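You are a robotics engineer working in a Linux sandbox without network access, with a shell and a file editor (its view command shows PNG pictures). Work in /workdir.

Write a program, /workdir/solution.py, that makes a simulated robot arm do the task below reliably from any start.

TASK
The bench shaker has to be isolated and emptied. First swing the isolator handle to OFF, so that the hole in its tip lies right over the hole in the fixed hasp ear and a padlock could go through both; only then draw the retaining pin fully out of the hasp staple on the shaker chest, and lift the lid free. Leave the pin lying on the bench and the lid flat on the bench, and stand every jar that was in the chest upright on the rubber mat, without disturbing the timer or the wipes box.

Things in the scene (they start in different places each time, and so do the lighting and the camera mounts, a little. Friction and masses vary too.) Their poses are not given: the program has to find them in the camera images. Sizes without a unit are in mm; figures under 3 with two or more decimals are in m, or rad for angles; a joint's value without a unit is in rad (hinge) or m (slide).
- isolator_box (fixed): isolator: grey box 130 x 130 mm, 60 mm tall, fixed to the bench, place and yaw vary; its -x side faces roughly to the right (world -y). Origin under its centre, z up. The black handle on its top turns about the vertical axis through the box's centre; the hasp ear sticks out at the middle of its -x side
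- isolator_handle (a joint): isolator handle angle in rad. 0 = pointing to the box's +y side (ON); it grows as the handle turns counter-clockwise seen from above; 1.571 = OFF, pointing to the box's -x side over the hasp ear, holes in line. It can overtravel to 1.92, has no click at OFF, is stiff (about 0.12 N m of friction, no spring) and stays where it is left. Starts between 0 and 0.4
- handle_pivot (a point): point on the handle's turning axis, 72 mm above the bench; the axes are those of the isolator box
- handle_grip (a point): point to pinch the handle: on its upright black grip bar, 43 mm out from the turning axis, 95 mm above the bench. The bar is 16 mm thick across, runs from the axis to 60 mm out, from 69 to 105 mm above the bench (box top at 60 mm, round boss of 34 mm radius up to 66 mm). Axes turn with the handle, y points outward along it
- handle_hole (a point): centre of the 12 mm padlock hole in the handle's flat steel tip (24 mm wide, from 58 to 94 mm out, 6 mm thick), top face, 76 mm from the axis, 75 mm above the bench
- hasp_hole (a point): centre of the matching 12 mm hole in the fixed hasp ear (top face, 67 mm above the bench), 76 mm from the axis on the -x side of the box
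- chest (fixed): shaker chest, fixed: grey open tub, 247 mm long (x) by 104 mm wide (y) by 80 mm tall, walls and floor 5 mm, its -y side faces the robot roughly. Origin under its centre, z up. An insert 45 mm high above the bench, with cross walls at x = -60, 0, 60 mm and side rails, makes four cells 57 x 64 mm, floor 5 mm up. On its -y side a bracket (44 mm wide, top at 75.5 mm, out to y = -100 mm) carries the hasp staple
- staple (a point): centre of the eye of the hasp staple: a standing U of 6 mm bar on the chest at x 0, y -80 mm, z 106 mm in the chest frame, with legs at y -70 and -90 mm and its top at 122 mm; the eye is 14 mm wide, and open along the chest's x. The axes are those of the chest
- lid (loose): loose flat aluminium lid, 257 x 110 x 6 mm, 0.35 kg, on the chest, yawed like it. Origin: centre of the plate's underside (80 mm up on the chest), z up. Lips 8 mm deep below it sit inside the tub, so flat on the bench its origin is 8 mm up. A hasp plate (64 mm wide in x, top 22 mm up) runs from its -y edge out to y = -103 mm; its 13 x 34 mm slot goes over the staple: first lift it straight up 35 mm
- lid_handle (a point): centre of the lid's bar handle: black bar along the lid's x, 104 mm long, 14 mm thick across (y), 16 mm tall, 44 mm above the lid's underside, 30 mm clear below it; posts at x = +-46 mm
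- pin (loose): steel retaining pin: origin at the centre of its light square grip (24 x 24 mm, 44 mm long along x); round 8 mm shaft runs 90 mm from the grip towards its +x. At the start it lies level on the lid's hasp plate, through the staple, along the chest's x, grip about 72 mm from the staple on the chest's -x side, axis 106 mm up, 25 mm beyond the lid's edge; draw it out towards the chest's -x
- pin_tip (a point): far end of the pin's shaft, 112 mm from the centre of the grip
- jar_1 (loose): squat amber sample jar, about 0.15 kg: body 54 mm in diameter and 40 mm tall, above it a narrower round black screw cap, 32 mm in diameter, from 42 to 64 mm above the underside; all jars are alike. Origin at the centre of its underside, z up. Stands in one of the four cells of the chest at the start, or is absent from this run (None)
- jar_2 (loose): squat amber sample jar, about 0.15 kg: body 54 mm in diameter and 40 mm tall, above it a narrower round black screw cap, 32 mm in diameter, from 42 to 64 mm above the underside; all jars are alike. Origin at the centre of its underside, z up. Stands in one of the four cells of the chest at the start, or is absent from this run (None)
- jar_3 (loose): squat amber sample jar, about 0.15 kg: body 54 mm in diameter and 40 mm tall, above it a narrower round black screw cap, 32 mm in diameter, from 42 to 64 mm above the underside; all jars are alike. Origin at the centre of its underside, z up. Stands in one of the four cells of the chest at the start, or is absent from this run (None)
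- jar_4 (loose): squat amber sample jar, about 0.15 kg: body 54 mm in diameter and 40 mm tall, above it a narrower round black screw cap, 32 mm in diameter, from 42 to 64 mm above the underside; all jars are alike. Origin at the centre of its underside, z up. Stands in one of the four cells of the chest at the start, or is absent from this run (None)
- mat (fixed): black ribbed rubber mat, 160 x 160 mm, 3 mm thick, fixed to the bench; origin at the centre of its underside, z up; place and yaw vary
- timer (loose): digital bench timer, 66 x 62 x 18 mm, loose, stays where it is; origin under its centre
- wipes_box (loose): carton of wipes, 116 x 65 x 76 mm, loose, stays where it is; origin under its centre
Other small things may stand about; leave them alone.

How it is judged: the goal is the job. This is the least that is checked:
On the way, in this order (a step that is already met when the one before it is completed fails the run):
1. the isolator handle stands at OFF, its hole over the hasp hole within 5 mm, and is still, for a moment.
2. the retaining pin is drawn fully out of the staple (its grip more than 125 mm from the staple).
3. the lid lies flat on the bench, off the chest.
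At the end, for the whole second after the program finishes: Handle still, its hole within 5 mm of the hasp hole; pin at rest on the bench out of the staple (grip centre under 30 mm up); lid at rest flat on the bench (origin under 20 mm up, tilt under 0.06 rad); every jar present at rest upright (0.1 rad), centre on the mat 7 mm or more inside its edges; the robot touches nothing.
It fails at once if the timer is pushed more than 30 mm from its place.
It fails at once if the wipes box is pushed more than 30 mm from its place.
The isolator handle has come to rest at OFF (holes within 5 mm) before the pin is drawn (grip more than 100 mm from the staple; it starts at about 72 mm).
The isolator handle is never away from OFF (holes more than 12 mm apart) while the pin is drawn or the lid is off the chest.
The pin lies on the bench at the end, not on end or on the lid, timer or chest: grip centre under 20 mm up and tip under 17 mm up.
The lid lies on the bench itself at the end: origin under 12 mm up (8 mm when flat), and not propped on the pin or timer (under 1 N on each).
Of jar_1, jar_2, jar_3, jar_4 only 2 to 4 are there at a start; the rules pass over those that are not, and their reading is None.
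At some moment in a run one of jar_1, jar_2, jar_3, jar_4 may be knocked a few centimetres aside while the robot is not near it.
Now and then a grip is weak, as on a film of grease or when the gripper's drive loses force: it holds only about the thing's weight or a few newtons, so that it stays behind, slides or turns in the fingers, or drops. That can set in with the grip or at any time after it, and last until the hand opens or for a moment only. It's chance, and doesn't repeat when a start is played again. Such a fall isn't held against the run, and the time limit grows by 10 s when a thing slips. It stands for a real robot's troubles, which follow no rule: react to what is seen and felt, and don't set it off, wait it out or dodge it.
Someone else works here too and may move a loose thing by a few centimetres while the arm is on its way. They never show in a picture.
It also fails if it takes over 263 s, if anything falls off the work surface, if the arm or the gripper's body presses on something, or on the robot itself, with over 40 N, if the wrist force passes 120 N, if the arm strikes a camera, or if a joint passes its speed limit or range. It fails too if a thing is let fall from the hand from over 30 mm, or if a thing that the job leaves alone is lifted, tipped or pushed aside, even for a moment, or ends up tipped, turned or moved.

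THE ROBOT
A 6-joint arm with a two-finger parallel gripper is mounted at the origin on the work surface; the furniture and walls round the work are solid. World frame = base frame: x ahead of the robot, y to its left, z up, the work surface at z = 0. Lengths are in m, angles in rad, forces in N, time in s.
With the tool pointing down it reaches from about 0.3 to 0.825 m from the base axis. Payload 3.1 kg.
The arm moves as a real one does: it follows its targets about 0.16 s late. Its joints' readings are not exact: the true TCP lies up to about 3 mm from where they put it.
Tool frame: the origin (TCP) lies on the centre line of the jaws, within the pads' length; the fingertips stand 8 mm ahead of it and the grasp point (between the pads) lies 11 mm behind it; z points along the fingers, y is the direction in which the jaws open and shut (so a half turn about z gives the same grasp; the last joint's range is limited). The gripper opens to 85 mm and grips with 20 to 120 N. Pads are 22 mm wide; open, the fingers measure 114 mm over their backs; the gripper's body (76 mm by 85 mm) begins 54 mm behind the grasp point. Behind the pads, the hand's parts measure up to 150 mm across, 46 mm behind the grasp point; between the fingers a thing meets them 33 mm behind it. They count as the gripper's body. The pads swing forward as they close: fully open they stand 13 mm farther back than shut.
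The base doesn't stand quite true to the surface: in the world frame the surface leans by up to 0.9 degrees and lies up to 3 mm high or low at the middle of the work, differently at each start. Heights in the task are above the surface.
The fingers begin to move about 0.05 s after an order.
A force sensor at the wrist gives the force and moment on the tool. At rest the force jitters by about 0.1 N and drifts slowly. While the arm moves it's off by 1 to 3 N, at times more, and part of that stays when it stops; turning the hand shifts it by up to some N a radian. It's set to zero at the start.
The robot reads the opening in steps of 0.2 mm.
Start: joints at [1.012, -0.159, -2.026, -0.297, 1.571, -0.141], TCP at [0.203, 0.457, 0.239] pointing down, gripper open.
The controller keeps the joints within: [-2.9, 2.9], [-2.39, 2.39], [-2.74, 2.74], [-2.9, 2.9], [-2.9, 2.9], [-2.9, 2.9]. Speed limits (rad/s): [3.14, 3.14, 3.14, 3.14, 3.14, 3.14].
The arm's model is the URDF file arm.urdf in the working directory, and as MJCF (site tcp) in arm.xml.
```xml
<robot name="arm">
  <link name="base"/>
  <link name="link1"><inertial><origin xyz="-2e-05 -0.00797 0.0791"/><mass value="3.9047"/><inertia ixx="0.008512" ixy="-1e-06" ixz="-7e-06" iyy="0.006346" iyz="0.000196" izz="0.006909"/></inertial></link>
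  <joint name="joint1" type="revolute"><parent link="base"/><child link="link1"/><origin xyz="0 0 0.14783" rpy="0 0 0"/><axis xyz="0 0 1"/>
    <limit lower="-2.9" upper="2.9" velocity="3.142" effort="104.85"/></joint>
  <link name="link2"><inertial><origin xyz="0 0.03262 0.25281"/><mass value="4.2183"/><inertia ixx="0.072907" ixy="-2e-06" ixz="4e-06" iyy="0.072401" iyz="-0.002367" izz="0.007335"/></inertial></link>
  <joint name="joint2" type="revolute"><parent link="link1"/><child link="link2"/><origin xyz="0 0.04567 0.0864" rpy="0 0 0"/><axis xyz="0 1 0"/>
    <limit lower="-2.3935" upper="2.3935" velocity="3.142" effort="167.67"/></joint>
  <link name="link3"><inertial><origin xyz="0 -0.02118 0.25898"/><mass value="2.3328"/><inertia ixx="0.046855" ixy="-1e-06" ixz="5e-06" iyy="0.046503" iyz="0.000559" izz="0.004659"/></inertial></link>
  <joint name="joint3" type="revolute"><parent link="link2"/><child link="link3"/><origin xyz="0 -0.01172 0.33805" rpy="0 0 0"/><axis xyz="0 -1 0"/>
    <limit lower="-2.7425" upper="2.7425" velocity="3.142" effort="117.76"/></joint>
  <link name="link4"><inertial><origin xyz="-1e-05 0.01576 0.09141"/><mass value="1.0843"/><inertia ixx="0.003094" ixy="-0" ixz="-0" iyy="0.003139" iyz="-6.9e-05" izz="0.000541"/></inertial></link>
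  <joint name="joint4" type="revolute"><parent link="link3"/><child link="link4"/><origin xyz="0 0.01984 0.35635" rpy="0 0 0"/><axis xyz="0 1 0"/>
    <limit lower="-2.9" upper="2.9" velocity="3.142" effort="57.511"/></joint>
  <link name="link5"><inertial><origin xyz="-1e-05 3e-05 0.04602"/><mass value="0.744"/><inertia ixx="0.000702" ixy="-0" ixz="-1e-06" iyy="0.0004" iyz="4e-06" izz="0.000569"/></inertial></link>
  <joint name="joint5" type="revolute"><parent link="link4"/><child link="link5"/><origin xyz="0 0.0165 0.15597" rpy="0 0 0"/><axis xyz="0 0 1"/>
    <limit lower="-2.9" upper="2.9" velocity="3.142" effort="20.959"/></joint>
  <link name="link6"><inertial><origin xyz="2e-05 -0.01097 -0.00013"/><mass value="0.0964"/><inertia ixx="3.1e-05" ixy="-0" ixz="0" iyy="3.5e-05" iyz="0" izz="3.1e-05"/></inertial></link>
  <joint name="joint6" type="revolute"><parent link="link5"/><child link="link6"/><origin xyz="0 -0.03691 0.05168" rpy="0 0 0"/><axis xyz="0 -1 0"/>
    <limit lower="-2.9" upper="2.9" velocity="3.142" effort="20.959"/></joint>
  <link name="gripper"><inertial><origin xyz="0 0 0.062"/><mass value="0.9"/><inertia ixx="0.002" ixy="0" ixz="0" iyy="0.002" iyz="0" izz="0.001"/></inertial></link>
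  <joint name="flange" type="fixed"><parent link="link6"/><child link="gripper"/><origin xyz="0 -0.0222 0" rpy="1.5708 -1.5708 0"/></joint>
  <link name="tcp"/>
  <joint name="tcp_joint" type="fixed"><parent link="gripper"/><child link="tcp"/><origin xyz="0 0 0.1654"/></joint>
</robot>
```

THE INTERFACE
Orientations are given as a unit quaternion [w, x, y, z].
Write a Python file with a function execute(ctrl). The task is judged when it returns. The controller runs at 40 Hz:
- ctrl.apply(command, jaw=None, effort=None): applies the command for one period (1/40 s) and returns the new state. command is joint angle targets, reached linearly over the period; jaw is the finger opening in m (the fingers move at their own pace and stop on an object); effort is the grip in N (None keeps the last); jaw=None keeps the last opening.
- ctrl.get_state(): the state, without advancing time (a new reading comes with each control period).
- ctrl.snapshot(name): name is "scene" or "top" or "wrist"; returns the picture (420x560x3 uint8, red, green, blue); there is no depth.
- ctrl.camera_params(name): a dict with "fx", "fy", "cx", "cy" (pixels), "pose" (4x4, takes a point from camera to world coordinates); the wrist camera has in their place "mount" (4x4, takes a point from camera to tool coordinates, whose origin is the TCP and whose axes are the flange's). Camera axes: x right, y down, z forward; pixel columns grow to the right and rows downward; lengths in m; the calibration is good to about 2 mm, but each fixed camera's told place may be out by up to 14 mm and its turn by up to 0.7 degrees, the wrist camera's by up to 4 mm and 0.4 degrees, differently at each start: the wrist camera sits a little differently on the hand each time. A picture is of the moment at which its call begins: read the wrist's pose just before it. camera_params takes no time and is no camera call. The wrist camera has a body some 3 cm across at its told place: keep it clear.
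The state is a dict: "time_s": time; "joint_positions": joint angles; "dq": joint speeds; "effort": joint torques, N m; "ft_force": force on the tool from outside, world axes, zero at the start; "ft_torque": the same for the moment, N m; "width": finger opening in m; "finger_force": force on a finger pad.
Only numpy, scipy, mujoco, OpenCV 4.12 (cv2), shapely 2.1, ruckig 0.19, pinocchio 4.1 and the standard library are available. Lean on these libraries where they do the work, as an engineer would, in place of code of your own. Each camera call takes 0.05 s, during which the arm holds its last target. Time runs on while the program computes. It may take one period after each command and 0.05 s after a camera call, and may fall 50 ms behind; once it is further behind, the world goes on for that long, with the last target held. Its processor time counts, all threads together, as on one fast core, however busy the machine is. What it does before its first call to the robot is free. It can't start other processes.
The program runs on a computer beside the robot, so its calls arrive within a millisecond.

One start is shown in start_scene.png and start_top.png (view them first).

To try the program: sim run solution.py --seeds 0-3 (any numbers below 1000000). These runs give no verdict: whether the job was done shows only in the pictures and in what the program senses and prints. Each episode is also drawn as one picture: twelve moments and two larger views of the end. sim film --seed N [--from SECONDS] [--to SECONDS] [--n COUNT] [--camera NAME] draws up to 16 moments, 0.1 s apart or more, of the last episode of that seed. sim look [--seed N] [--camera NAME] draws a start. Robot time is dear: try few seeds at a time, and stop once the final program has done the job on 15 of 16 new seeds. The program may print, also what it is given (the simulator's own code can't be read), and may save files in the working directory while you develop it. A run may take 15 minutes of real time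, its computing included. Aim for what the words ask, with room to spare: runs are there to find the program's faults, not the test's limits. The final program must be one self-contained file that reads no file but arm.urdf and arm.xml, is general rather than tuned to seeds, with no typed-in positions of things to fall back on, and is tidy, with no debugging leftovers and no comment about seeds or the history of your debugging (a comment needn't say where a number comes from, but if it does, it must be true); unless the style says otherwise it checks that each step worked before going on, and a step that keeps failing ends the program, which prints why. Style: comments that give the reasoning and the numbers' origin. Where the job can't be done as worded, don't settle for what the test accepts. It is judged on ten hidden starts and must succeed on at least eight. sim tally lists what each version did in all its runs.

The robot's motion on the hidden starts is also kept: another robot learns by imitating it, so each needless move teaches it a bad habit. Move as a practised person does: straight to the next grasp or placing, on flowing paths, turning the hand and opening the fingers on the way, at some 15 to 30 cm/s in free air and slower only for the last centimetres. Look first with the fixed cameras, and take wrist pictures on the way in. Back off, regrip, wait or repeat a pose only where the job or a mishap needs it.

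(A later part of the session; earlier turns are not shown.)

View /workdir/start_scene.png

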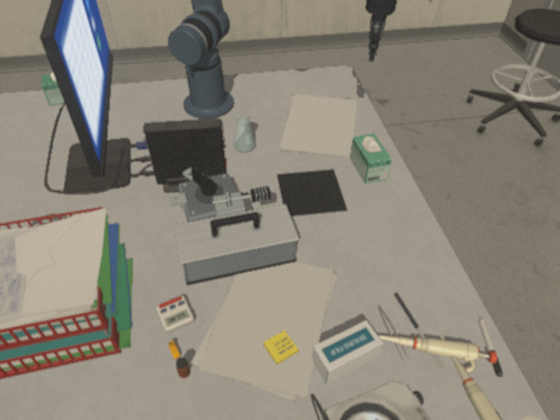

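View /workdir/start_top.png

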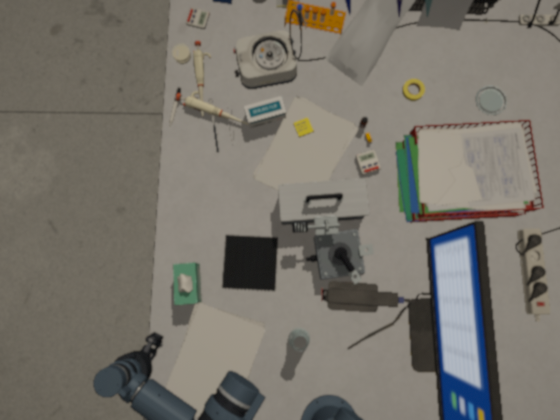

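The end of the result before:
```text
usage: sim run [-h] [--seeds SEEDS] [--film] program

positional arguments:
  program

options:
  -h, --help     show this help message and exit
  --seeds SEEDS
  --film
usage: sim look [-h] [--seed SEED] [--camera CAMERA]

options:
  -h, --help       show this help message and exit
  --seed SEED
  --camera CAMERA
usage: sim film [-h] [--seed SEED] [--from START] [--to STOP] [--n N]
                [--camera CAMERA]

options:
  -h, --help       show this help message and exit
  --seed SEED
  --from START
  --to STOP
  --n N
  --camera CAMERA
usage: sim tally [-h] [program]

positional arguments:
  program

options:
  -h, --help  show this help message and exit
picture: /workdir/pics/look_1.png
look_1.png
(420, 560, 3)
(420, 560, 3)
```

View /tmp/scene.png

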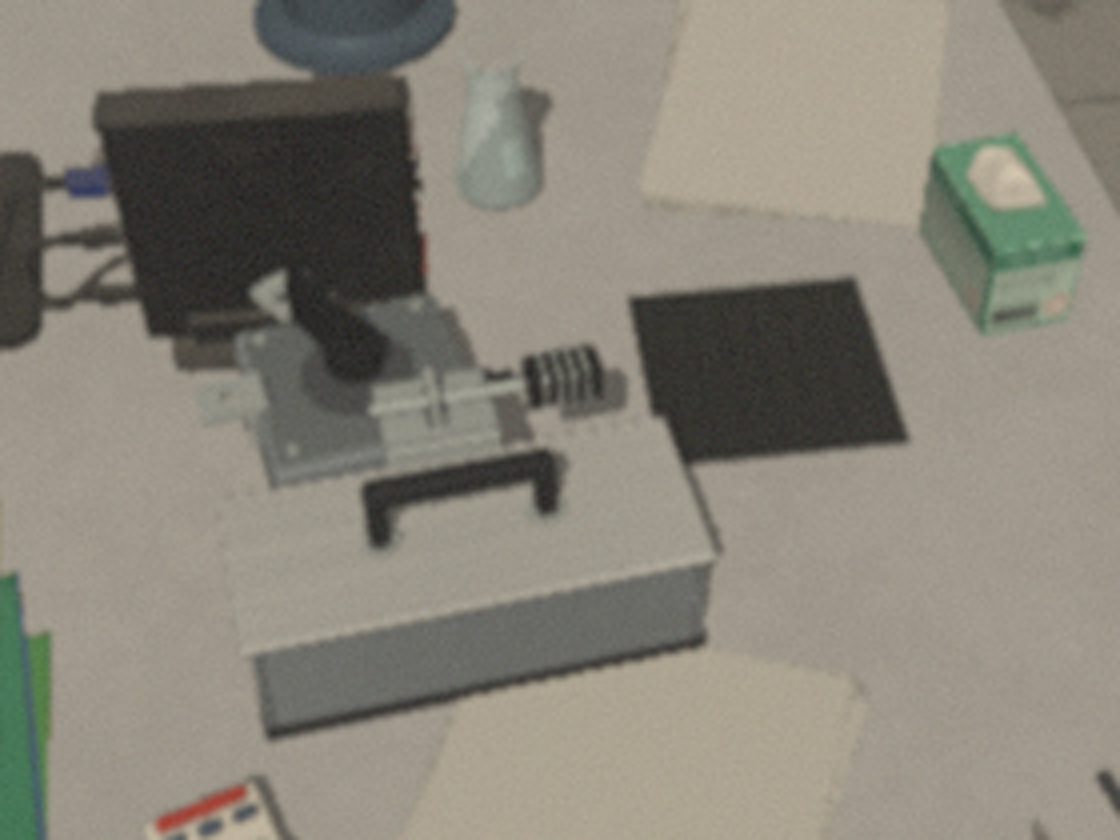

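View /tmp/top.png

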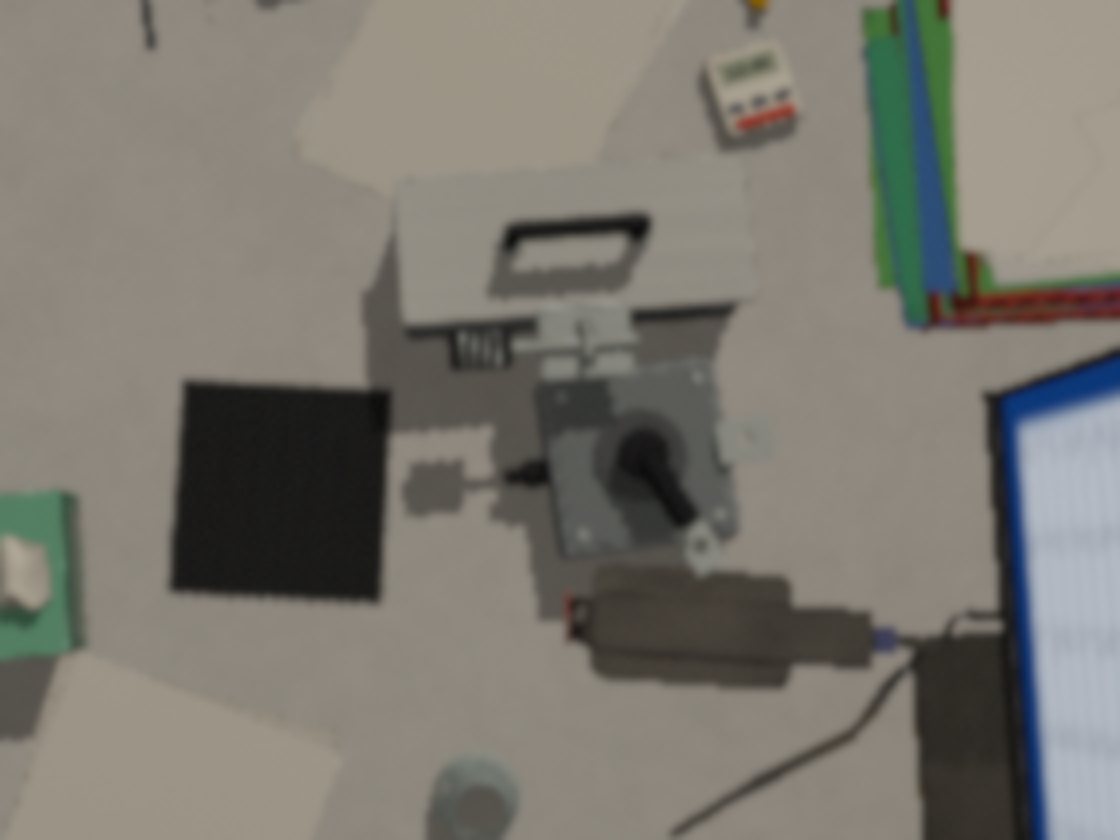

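```bash
cd /workdir; for s in 0 1 2 3 4 5; do sim look --seed $s --camera top; cp pics/look_$s.png /tmp/top_$s.png;  sim look --seed $s --camera scene; cp pics/look_$s.png /tmp/scene_$s.png; done; ls pics; python -c "
import cv2
print(cv2.imread('/tmp/top_1.png').shape)"
```

View /workdir/pics/look_1.png

```text
picture: /workdir/pics/look_2.png
picture: /workdir/pics/look_3.png
picture: /workdir/pics/look_4.png
picture: /workdir/pics/look_5.png
picture: /workdir/pics/look_6.png
picture: /workdir/pics/look_7.png
picture: /workdir/pics/look_8.png
picture: /workdir/pics/look_9.png
picture: /workdir/pics/look_10.png
picture: /workdir/pics/look_11.png
picture: /workdir/pics/look_12.png
picture: /workdir/pics/look_13.png
look_1.png
look_10.png
look_11.png
look_12.png
look_13.png
look_2.png
look_3.png
look_4.png
look_5.png
look_6.png
look_7.png
look_8.png
look_9.png
(420, 560, 3)
cp: cannot stat 'pics/look_0.png': No such file or directory
cp: cannot stat 'pics/look_0.png': No such file or directory
```

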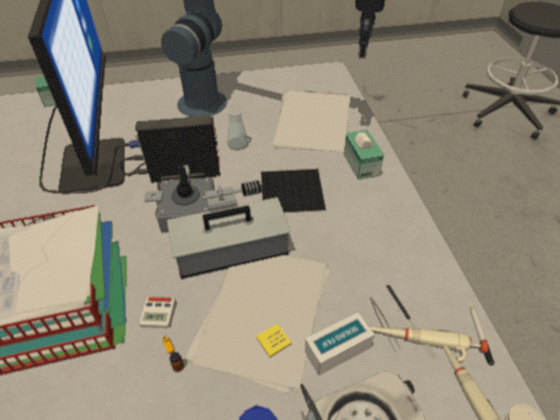

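```bash
cd /workdir; python -c "
import cv2,numpy as np
t=[cv2.imread(f'pics/look_{i}.png')[60:420,130:480] for i in range(2,14,2)]
s=[cv2.imread(f'pics/look_{i}.png')[60:420,70:420] for i in range(3,14,2)]
for n,l in (('t',t),('s',s)):
  cv2.imwrite(f'/tmp/m{n}.png',cv2.resize(np.vstack([np.hstack(l[:3]),np.hstack(l[3:])]),None,fx=1.7,fy=1.7,interpolation=cv2.INTER_CUBIC))"
```

View /tmp/mt.png

View /tmp/ms.png

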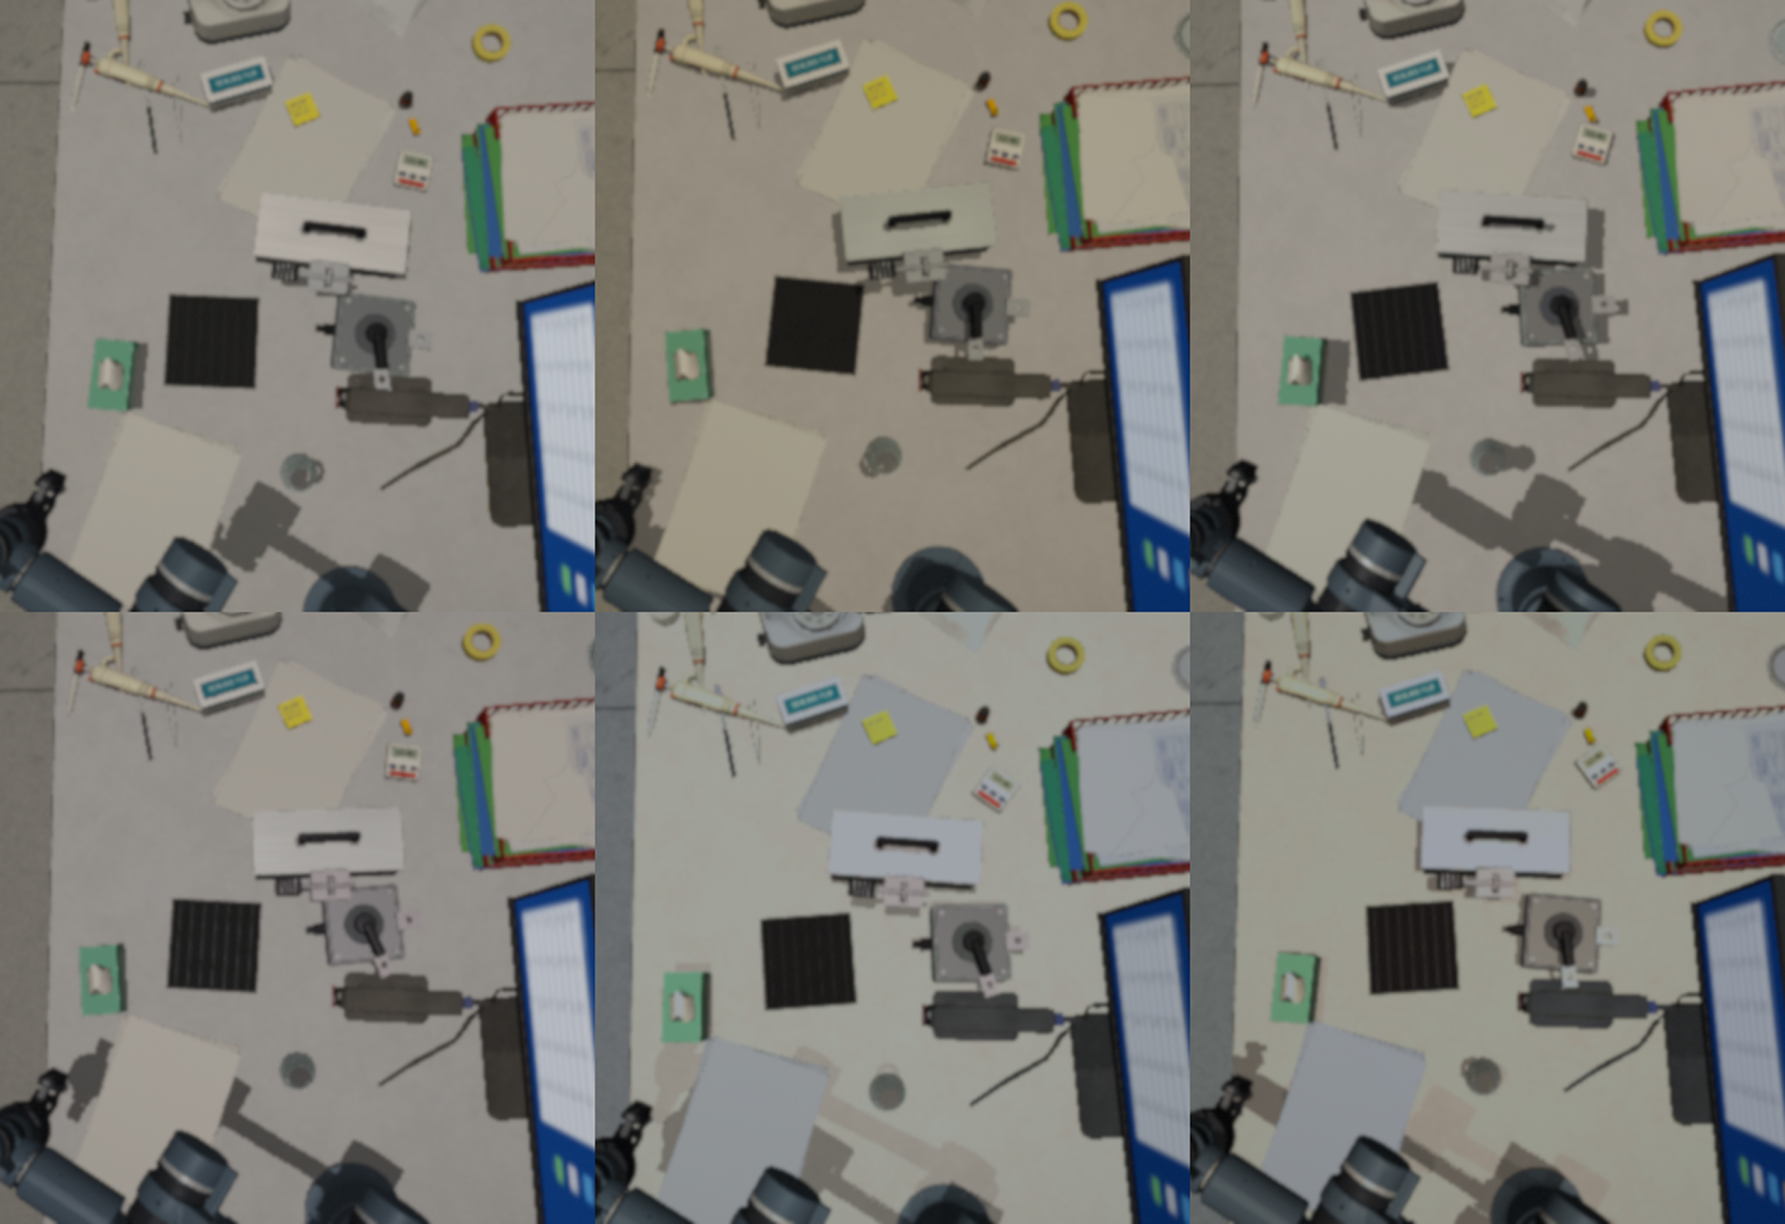

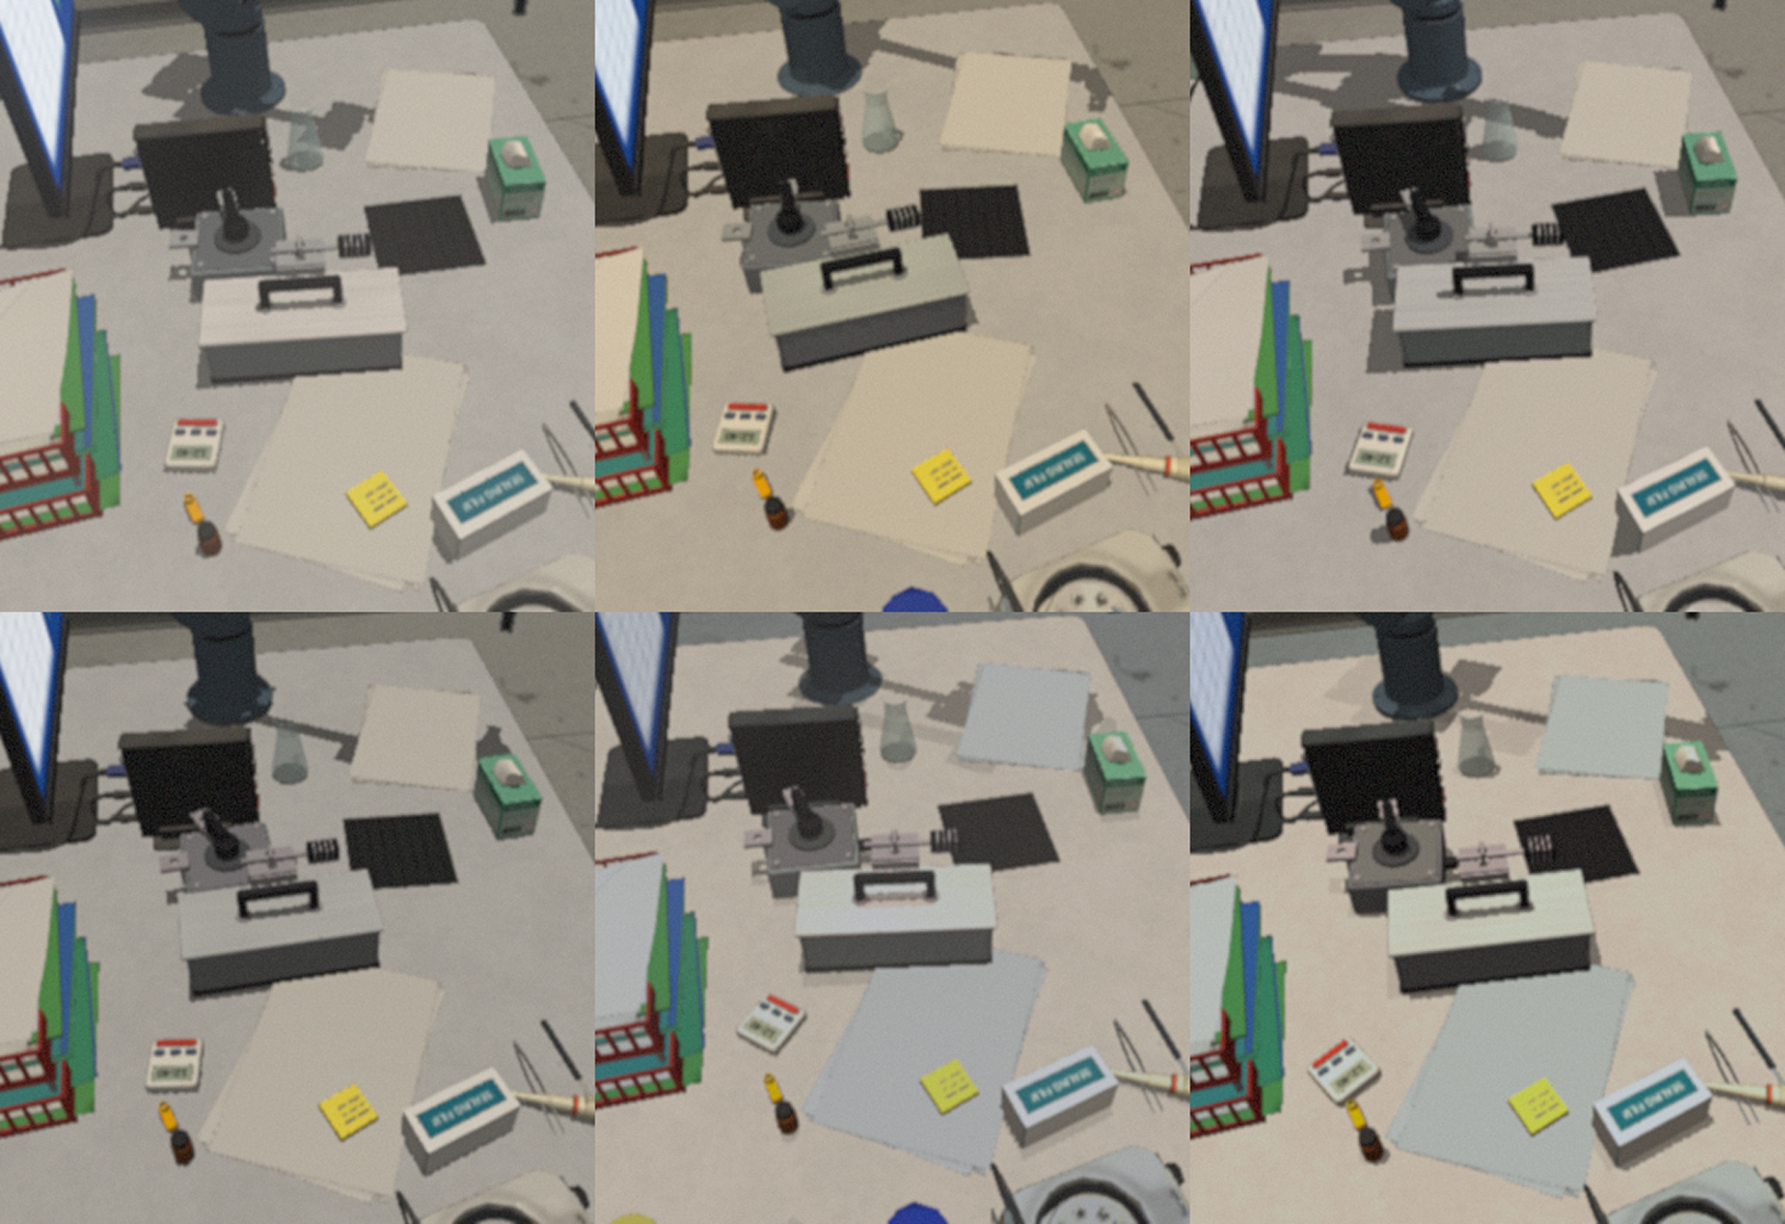

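```bash
cd /workdir; mkdir -p dev data; cat > dev/probe.py <<'E'
import numpy as np, pickle, time, os
def execute(ctrl):
    np.set_printoptions(precision=4,suppress=True)
    d={}
    print(ctrl.get_state())
    for n in ("scene","top","wrist"):
        p=ctrl.camera_params(n); print(n,p)
        d[n]=(p,[ctrl.snapshot(n) for _ in range(3)])
    print(os.getcwd(), __file__ if '__file__' in globals() else None)
    pickle.dump(d,open(f"data/probe_{int(time.time()*1000)}.pkl","wb"))
E
time sim run dev/probe.py --seeds 0; ls data pics
```

```text
seed 0: ran (1.75 s)
  peaks (forces smoothed over 0.04 s; joint_speed as a share of its limit): {'wrist_N': 1.27, 'joint_speed': 0.01}
  printed:
    {'time_s': 0.0, 'joint_positions': array([ 1.0142, -0.1533, -2.0328, -0.2895,  1.573 , -0.141 ]), 'dq': array([ 0.0028,  0.0253, -0.0249,  0.0139,  0.0003, -0.0002]), 'effort': array([ -0.0275, -14.1546,  18.2069,  -4.4679,  -0.0031,   0.0052]), 'ft_force': array([0., 0., 0.]), 'ft_torque': array([-0.0001, -0.001 ,  0.0006]), 'finger_force': 0.0, 'width': 0.085306}
    scene {'fx': 460.65840627700504, 'fy': 460.65840627700504, 'cx': 283.4404656602045, 'cy': 209.23804523484674, 'pose': array([[ 0.1953,  0.6841, -0.7028,  1.3053],
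           [ 0.9807, -0.1382,  0.1381, -0.0163],
           [-0.0027, -0.7162, -0.6979,  0.8433],
           [ 0.    ,  0.    ,  0.    ,  1.    ]])}
    top {'fx': 464.09819821614866, 'fy': 464.09819821614866, 'cx': 282.7367983323887, 'cy': 209.05067656969095, 'pose': array([[-0.0031, -0.9891,  0.1472,  0.4117],
           [-1.    ,  0.004 ,  0.0063,  0.146 ],
           [-0.0068, -0.1472, -0.9891,  1.4042],
           [ 0.    ,  0.    ,  0.    ,  1.    ]])}
    wrist {'fx': 383.5284778152519, 'fy': 383.5284778152519, 'cx': 277.03308787506626, 'cy': 215.03737313193233, 'mount': array([[-0.0001, -0.9469, -0.3214,  0.0833],
           [ 1.    ,  0.0004, -0.0014, -0.0019],
           [ 0.0014, -0.3214,  0.9469, -0.1353],
           [ 0.    ,  0.    ,  0.    ,  1.    ]])}
    /workdir /workdir/dev/probe.py
1 run
data:
probe_1799225531410.pkl

pics:
look_1.png
look_10.png
look_11.png
look_12.png
look_13.png
look_2.png
look_3.png
look_4.png
look_5.png
look_6.png
look_7.png
look_8.png
look_9.png

real	0m10.475s
user	0m0.061s
sys	0m0.012s
```

```bash
cd /workdir; cat > dev/v1.py <<'E'
import pickle,glob,cv2,numpy as np,mujoco
np.set_printoptions(precision=4,suppress=True)
d=pickle.load(open(glob.glob('data/probe*')[0],'rb'))
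cv2.imwrite('/tmp/w.png',cv2.resize(d['wrist'][1][0][...,::-1],None,fx=2,fy=2))
for n in d: 
    a=np.array(d[n][1],float); print(n,a.std(0,ddof=1).mean())
m=mujoco.MjModel.from_xml_path('arm.xml');D=mujoco.MjData(m);D.qpos[:]=[1.012, -0.159, -2.026, -0.297, 1.571, -0.141];mujoco.mj_forward(m,D);print(D.site_xpos,D.site_xmat.reshape(3,3));print(D.xpos)
def ortho(n,z,res=0.001,x0=-0.1,x1=1.0,y0=-0.5,y1=0.65):
    p,ims=d[n];T=np.linalg.inv(p['pose'])
    X,Y=np.meshgrid(np.arange(x1,x0,-res),np.arange(y1,y0,-res),indexing='ij')
    P=np.stack([X,Y,0*X+z],-1)@T[:3,:3].T+T[:3,3]
    o=cv2.remap(np.mean(ims,0).astype(np.uint8),(P[...,0]/P[...,2]*p['fx']+p['cx']).astype('f4'),(P[...,1]/P[...,2]*p['fy']+p['cy']).astype('f4'),cv2.INTER_CUBIC)[...,::-1].copy()
    for x in np.arange(0,1,.1):
        r=int((x1-x)/res);cv2.line(o,(0,r),(2000,r),(0,255,255),1);cv2.putText(o,f'{x:.1f}',(0,r),0,.5,(0,0,255))
    for y in np.arange(-.4,.7,.1):
        r=int((y1-y)/res);cv2.line(o,(r,0),(r,2000),(0,255,255),1);cv2.putText(o,f'{y:.1f}',(r,15),0,.5,(0,0,255))
    return o
cv2.imwrite('/tmp/o1.png',ortho('top',0));cv2.imwrite('/tmp/o2.png',ortho('scene',0))
E
python dev/v1.py
```

View /tmp/w.png

View /tmp/o1.png

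View /tmp/o2.png

```text
scene 1.7822474016558023
top 0.29639175157745973
wrist 0.9808845205048347
[[0.2029 0.4571 0.2397]] [[ 0.4058  0.914   0.0002]
 [ 0.914  -0.4058  0.0008]
 [ 0.0008 -0.0001 -1.    ]]
[[ 0.      0.      0.    ]
 [ 0.      0.      0.1478]
 [-0.0387  0.0242  0.2342]
 [-0.0572 -0.0274  0.568 ]
 [ 0.1067  0.2721  0.464 ]
 [ 0.1754  0.4131  0.4641]
 [ 0.2028  0.457   0.4273]
 [ 0.2028  0.457   0.4051]]
```

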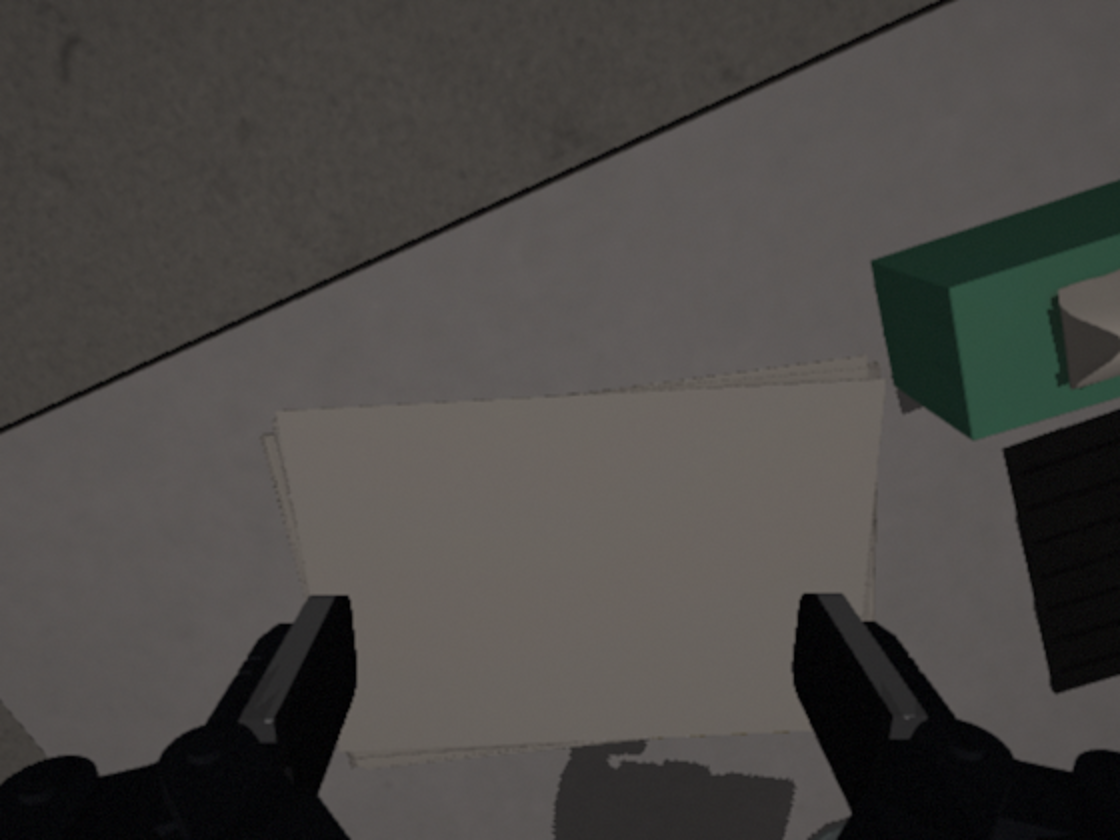

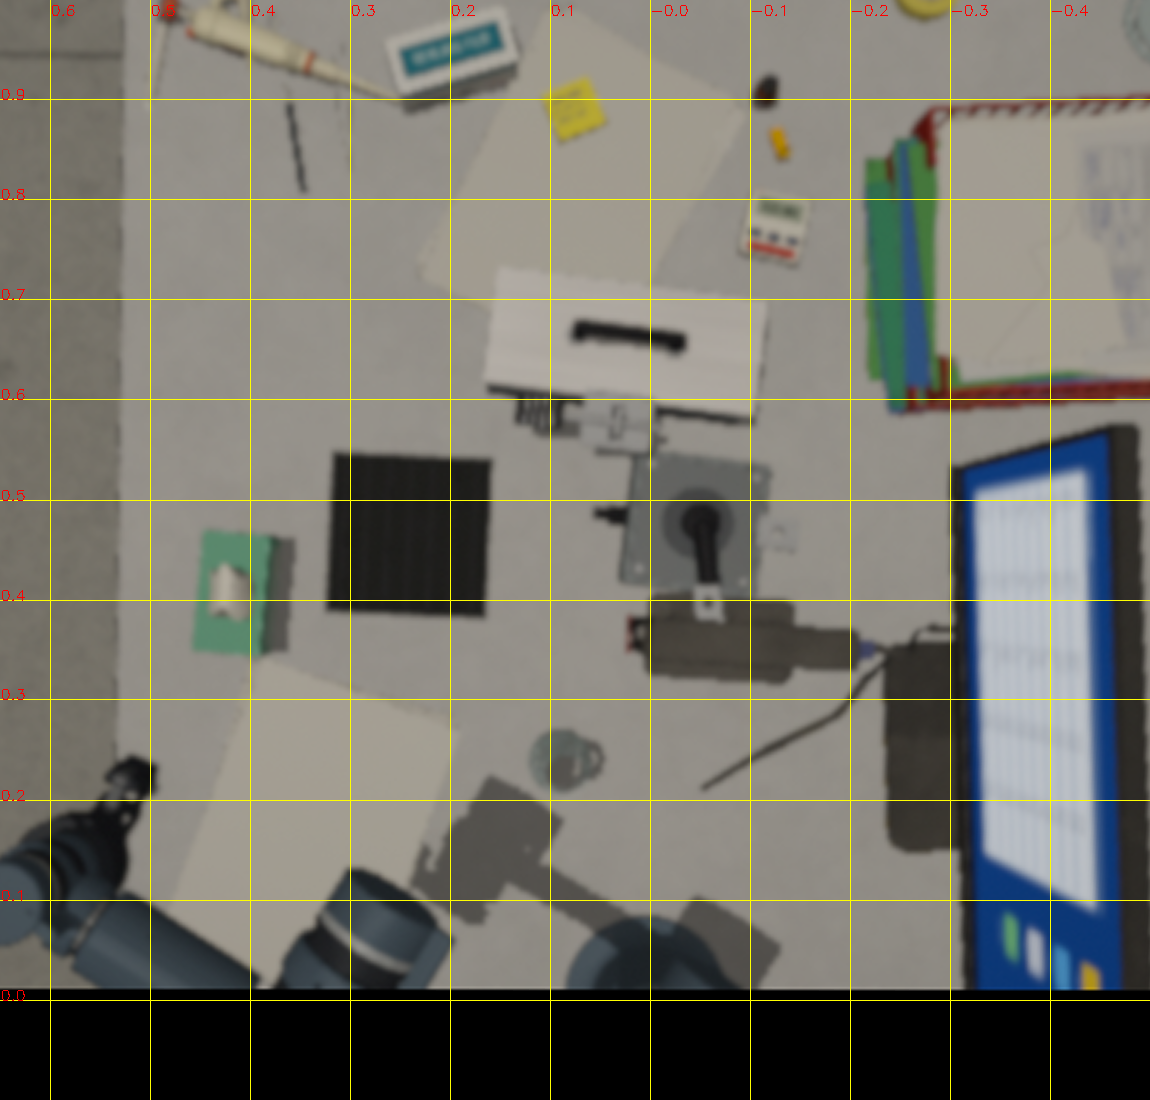

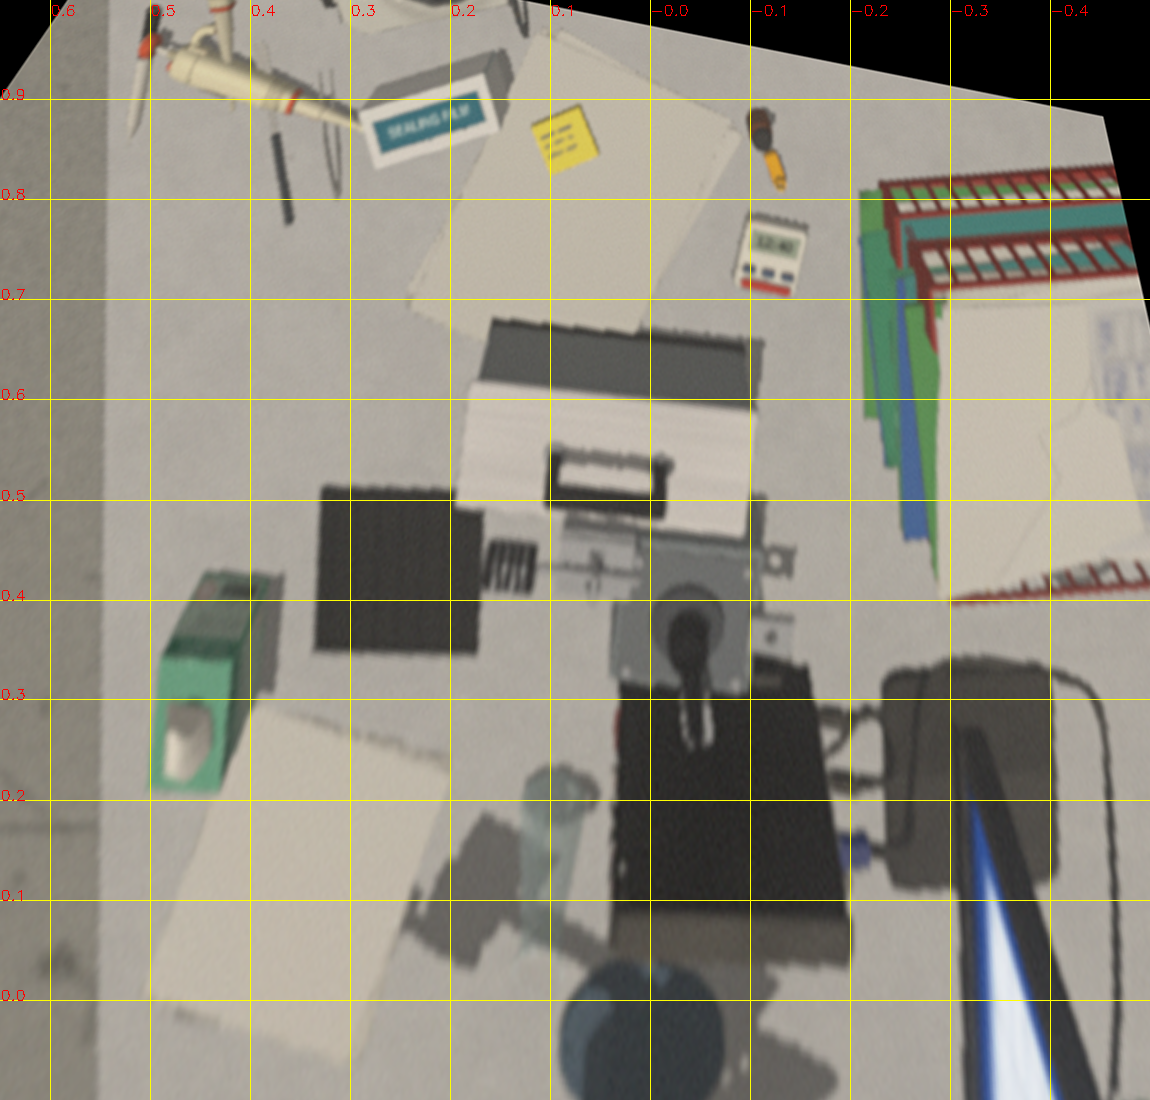

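```bash
cd /workdir; cat > dev/survey.py <<'E'
import numpy as np, pickle, time, mujoco
from scipy.spatial.transform import Rotation as Rot
m=mujoco.MjModel.from_xml_path('arm.xml');D=mujoco.MjData(m)
def fk(q):
    D.qpos[:]=q;mujoco.mj_kinematics(m,D);T=np.eye(4);T[:3,:3]=D.site_xmat[0].reshape(3,3);T[:3,3]=D.site_xpos[0];return T
def ik(p,q):
    c,s=np.cos(p[3]),np.sin(p[3]);R=np.array([[c,s,0],[s,-c,0],[0,0,-1]]);q=q.copy();J=np.zeros((6,6))
    for _ in range(4):
        T=fk(q);mujoco.mj_comPos(m,D);mujoco.mj_jacSite(m,D,J[:3],J[3:],0)
        q+=np.linalg.solve(J,np.r_[p[:3]-T[:3,3],Rot.from_matrix(R@T[:3,:3].T).as_rotvec()])
    return q
def execute(ctrl):
    d={'shots':[],'log':[]}
    for n in ("scene","top","wrist"): d[n]=(ctrl.camera_params(n),[ctrl.snapshot(n)])
    q=ctrl.get_state()['joint_positions'].copy();T=fk(q);p=np.r_[T[:3,3],np.arctan2(T[1,0],T[0,0])]
    def shot():
        s=ctrl.get_state();d['shots'].append((fk(s['joint_positions']),ctrl.snapshot('wrist'),s))
    for goal,dur,mid,jaw in [((.33,.25,.28,.9),1.4,0,.085),((.42,.05,.27,.3),1.4,1,.085),((.44,-.04,.24,0),.8,0,.05),((.50,-.04,.17,0.),.9,0,.05),((.49,-.08,.17,1.57),1.3,0,.05),((.55,.10,.18,1.57),1.2,1,.05),((.63,.03,.20,1.57),.9,0,.05),((.47,.24,.18,1.57),1.4,0,.03)]:
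        goal=np.array(goal);n=int(dur*40)
        for i in range(1,n+9):
            u=min(i/n,1);c=p+(goal-p)*u**3*(10-15*u+6*u*u);q=ik(c,q);s=ctrl.apply(q,jaw=jaw);d['log'].append((c,fk(s['joint_positions'])[:3,3],s))
            if mid and i==n//2+5: shot()
        p=goal;shot()
    pickle.dump(d,open(f"data/survey_{int(time.time())}.pkl","wb"))
E
time sim run dev/survey.py --seeds 0; python - <<'E'
import pickle,glob,cv2,numpy as np
d=pickle.load(open(sorted(glob.glob('data/survey*'))[-1],'rb'))
ims=[np.clip(s[1][...,::-1]*1.6,0,255).astype('u1') for s in d['shots']]
print(len(ims))
cv2.imwrite('/tmp/a.png',np.vstack([np.hstack(ims[i:i+3]) for i in (1,4,7)]))
np.set_printoptions(precision=4,suppress=True,linewidth=200)
for c,p,s in d['log'][64:165:2]: print(round(s['time_s'],3),c[:3],p,s['ft_force'].round(1),s['width'])
E
```

View /tmp/a.png

```text
seed 0: ran (12.85 s)
  peaks (forces smoothed over 0.04 s; joint_speed as a share of its limit): {'wrist_N': 3.16, 'joint_speed': 0.72}
seed 0 drawn, picture: /workdir/pics/film_2_0.png
1 run
10
1.825 [0.33 0.25 0.28] [0.33   0.2492 0.279 ] [ 0.8 -0.2 -0.6] 0.08492
1.875 [0.3301 0.2497 0.28  ] [0.3301 0.2493 0.2793] [ 0.6 -0.1 -0.8] 0.08492
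1.925 [0.3306 0.2488 0.2799] [0.3301 0.2494 0.2794] [ 1.2 -0.  -0.9] 0.08492
1.975 [0.3314 0.2468 0.2798] [0.3301 0.2494 0.2795] [ 0.7 -0.1 -0.8] 0.08492
2.025 [0.3329 0.2436 0.2797] [0.3302 0.2491 0.2796] [ 0.7  0.3 -1.4] 0.08492
2.075 [0.335  0.239  0.2794] [0.3306 0.2484 0.28  ] [ 0.5 -0.1 -1. ] 0.08492
2.125 [0.3377 0.2329 0.2791] [0.3312 0.2472 0.2807] [-0.1  0.2 -1. ] 0.08492
2.175 [0.3411 0.2254 0.2788] [0.3319 0.246  0.2816] [-1.1  0.5 -1. ] 0.08492
2.225 [0.3451 0.2164 0.2783] [0.3351 0.2412 0.283 ] [-0.1 -0.4  0.2] 0.08492
2.275 [0.3497 0.2062 0.2778] [0.3384 0.2351 0.2834] [1.3 1.  0.4] 0.08492
2.325 [0.3548 0.195  0.2772] [0.3419 0.2278 0.283 ] [0.4 2.1 0.1] 0.08492
2.375 [0.3603 0.1828 0.2766] [0.3461 0.2189 0.2825] [-0.8 -0.2 -0.5] 0.08492
2.425 [0.366  0.1699 0.276 ] [0.3508 0.209  0.2821] [ 0.7  0.3 -1.7] 0.08492
2.475 [0.372  0.1567 0.2753] [0.356  0.1981 0.2816] [-0.3  0.7 -0.7] 0.08492
2.525 [0.378  0.1433 0.2747] [0.3614 0.1863 0.2809] [-1.1 -0.7 -0.6] 0.08492
2.575 [0.384  0.1301 0.274 ] [0.3669 0.1739 0.28  ] [-0.1 -0.6  0.1] 0.08492
2.625 [0.3897 0.1172 0.2734] [0.3723 0.161  0.279 ] [ 1.6 -1.1 -1. ] 0.08492
2.725 [0.3952 0.105  0.2728] [0.3829 0.1357 0.2789] [ 2.6  0.4 -2.4] 0.08492
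2.775 [0.4003 0.0938 0.2722] [0.3877 0.1234 0.2785] [ 3.4 -0.4 -2.4] 0.08492
2.825 [0.4049 0.0836 0.2717] [0.3913 0.1152 0.2774] [ 0.5  4.1 -0.1] 0.08492
2.875 [0.4089 0.0746 0.2712] [0.3952 0.1053 0.2759] [ 1.7 -1.8 -0.5] 0.08492
2.925 [0.4123 0.0671 0.2709] [0.3989 0.0958 0.274 ] [ 3.1 -1.2 -0.8] 0.08492
2.975 [0.415  0.061  0.2706] [0.4024 0.0862 0.272 ] [ 1.9 -1.3 -0.9] 0.08492
3.025 [0.4171 0.0564 0.2703] [0.4059 0.0772 0.2709] [ 1.3 -2.8  1.3] 0.08492
3.075 [0.4186 0.0532 0.2702] [0.4093 0.0683 0.2707] [ 2.1 -0.1  0.6] 0.08492
3.125 [0.4194 0.0512 0.2701] [0.4119 0.0627 0.2704] [ 1.6 -1.2 -1.1] 0.08492
3.175 [0.4199 0.0503 0.27  ] [0.4143 0.0579 0.2703] [ 1.4 -1.8 -1.3] 0.08492
3.225 [0.42 0.05 0.27] [0.4161 0.0544 0.2703] [ 1.6 -2.8 -0.1] 0.08492
3.275 [0.42 0.05 0.27] [0.4174 0.0524 0.2702] [ 1.8 -1.2 -0.1] 0.08492
3.325 [0.42 0.05 0.27] [0.4182 0.0512 0.2701] [ 2.1 -1.9 -0.9] 0.08492
3.375 [0.42 0.05 0.27] [0.4188 0.0506 0.27  ] [ 1.2 -1.7 -0.8] 0.08492
3.425 [0.42 0.05 0.27] [0.4191 0.0503 0.27  ] [ 1.3 -1.3 -0.6] 0.08492
3.525 [0.42 0.05 0.27] [0.4195 0.0502 0.27  ] [ 1.4 -0.9 -0.8] 0.08492
3.575 [0.4201 0.0494 0.2698] [0.4197 0.0502 0.27  ] [ 1.3 -1.  -0.7] 0.082604
3.625 [0.4206 0.0473 0.2691] [0.4198 0.0501 0.2699] [ 1.1 -0.9 -0.9] 0.076235
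3.675 [0.4215 0.0434 0.2678] [0.42   0.0499 0.2699] [ 0.9 -0.9 -0.8] 0.069287
3.725 [0.4228 0.0375 0.2658] [0.4205 0.0493 0.2699] [ 0.8 -1.1 -0.7] 0.062146
3.775 [0.4245 0.0297 0.2632] [0.4215 0.0484 0.27  ] [ 1.5 -1.5 -0.3] 0.054812
3.825 [0.4266 0.0205 0.2602] [0.4232 0.0456 0.27  ] [ 2.8 -1.5 -0.2] 0.05018
3.875 [0.4288 0.0103 0.2568] [0.4255 0.0378 0.2695] [ 2.9 -0.6  1.1] 0.049987000000000004
3.925 [ 0.4312 -0.0003  0.2532] [0.4272 0.0307 0.2668] [ 0.8 -0.3 -1.1] 0.049987000000000004
3.975 [ 0.4334 -0.0105  0.2498] [0.4293 0.0225 0.2636] [ 1.1 -1.6 -0.8] 0.049987000000000004
4.025 [ 0.4355 -0.0197  0.2468] [0.4315 0.013  0.2605] [ 1.  -0.  -0.2] 0.049987000000000004
4.075 [ 0.4372 -0.0275  0.2442] [0.4338 0.0034 0.2573] [ 2.8 -2.5  0.7] 0.049987000000000004
4.125 [ 0.4385 -0.0334  0.2422] [ 0.4358 -0.006   0.2541] [ 1.9 -3.7 -1.3] 0.049987000000000004
4.175 [ 0.4394 -0.0373  0.2409] [ 0.4377 -0.0147  0.2512] [ 2.  -3.5 -0.4] 0.049987000000000004
4.225 [ 0.4399 -0.0394  0.2402] [ 0.4391 -0.0229  0.2487] [ 2.4 -3.4 -0. ] 0.049987000000000004
4.275 [ 0.44 -0.04  0.24] [ 0.4399 -0.0309  0.2465] [ 2.5 -2.2  0.5] 0.049987000000000004
4.325 [ 0.44 -0.04  0.24] [ 0.4398 -0.0375  0.2445] [ 1.4 -2.1 -0.9] 0.049987000000000004
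4.375 [ 0.44 -0.04  0.24] [ 0.4401 -0.0387  0.2431] [ 1.2 -1.  -0.8] 0.049987000000000004
4.425 [ 0.44 -0.04  0.24] [ 0.4402 -0.0401  0.2422] [ 1.4 -1.8 -0.9] 0.049987000000000004

real	0m38.525s
user	0m0.060s
sys	0m0.008s
```

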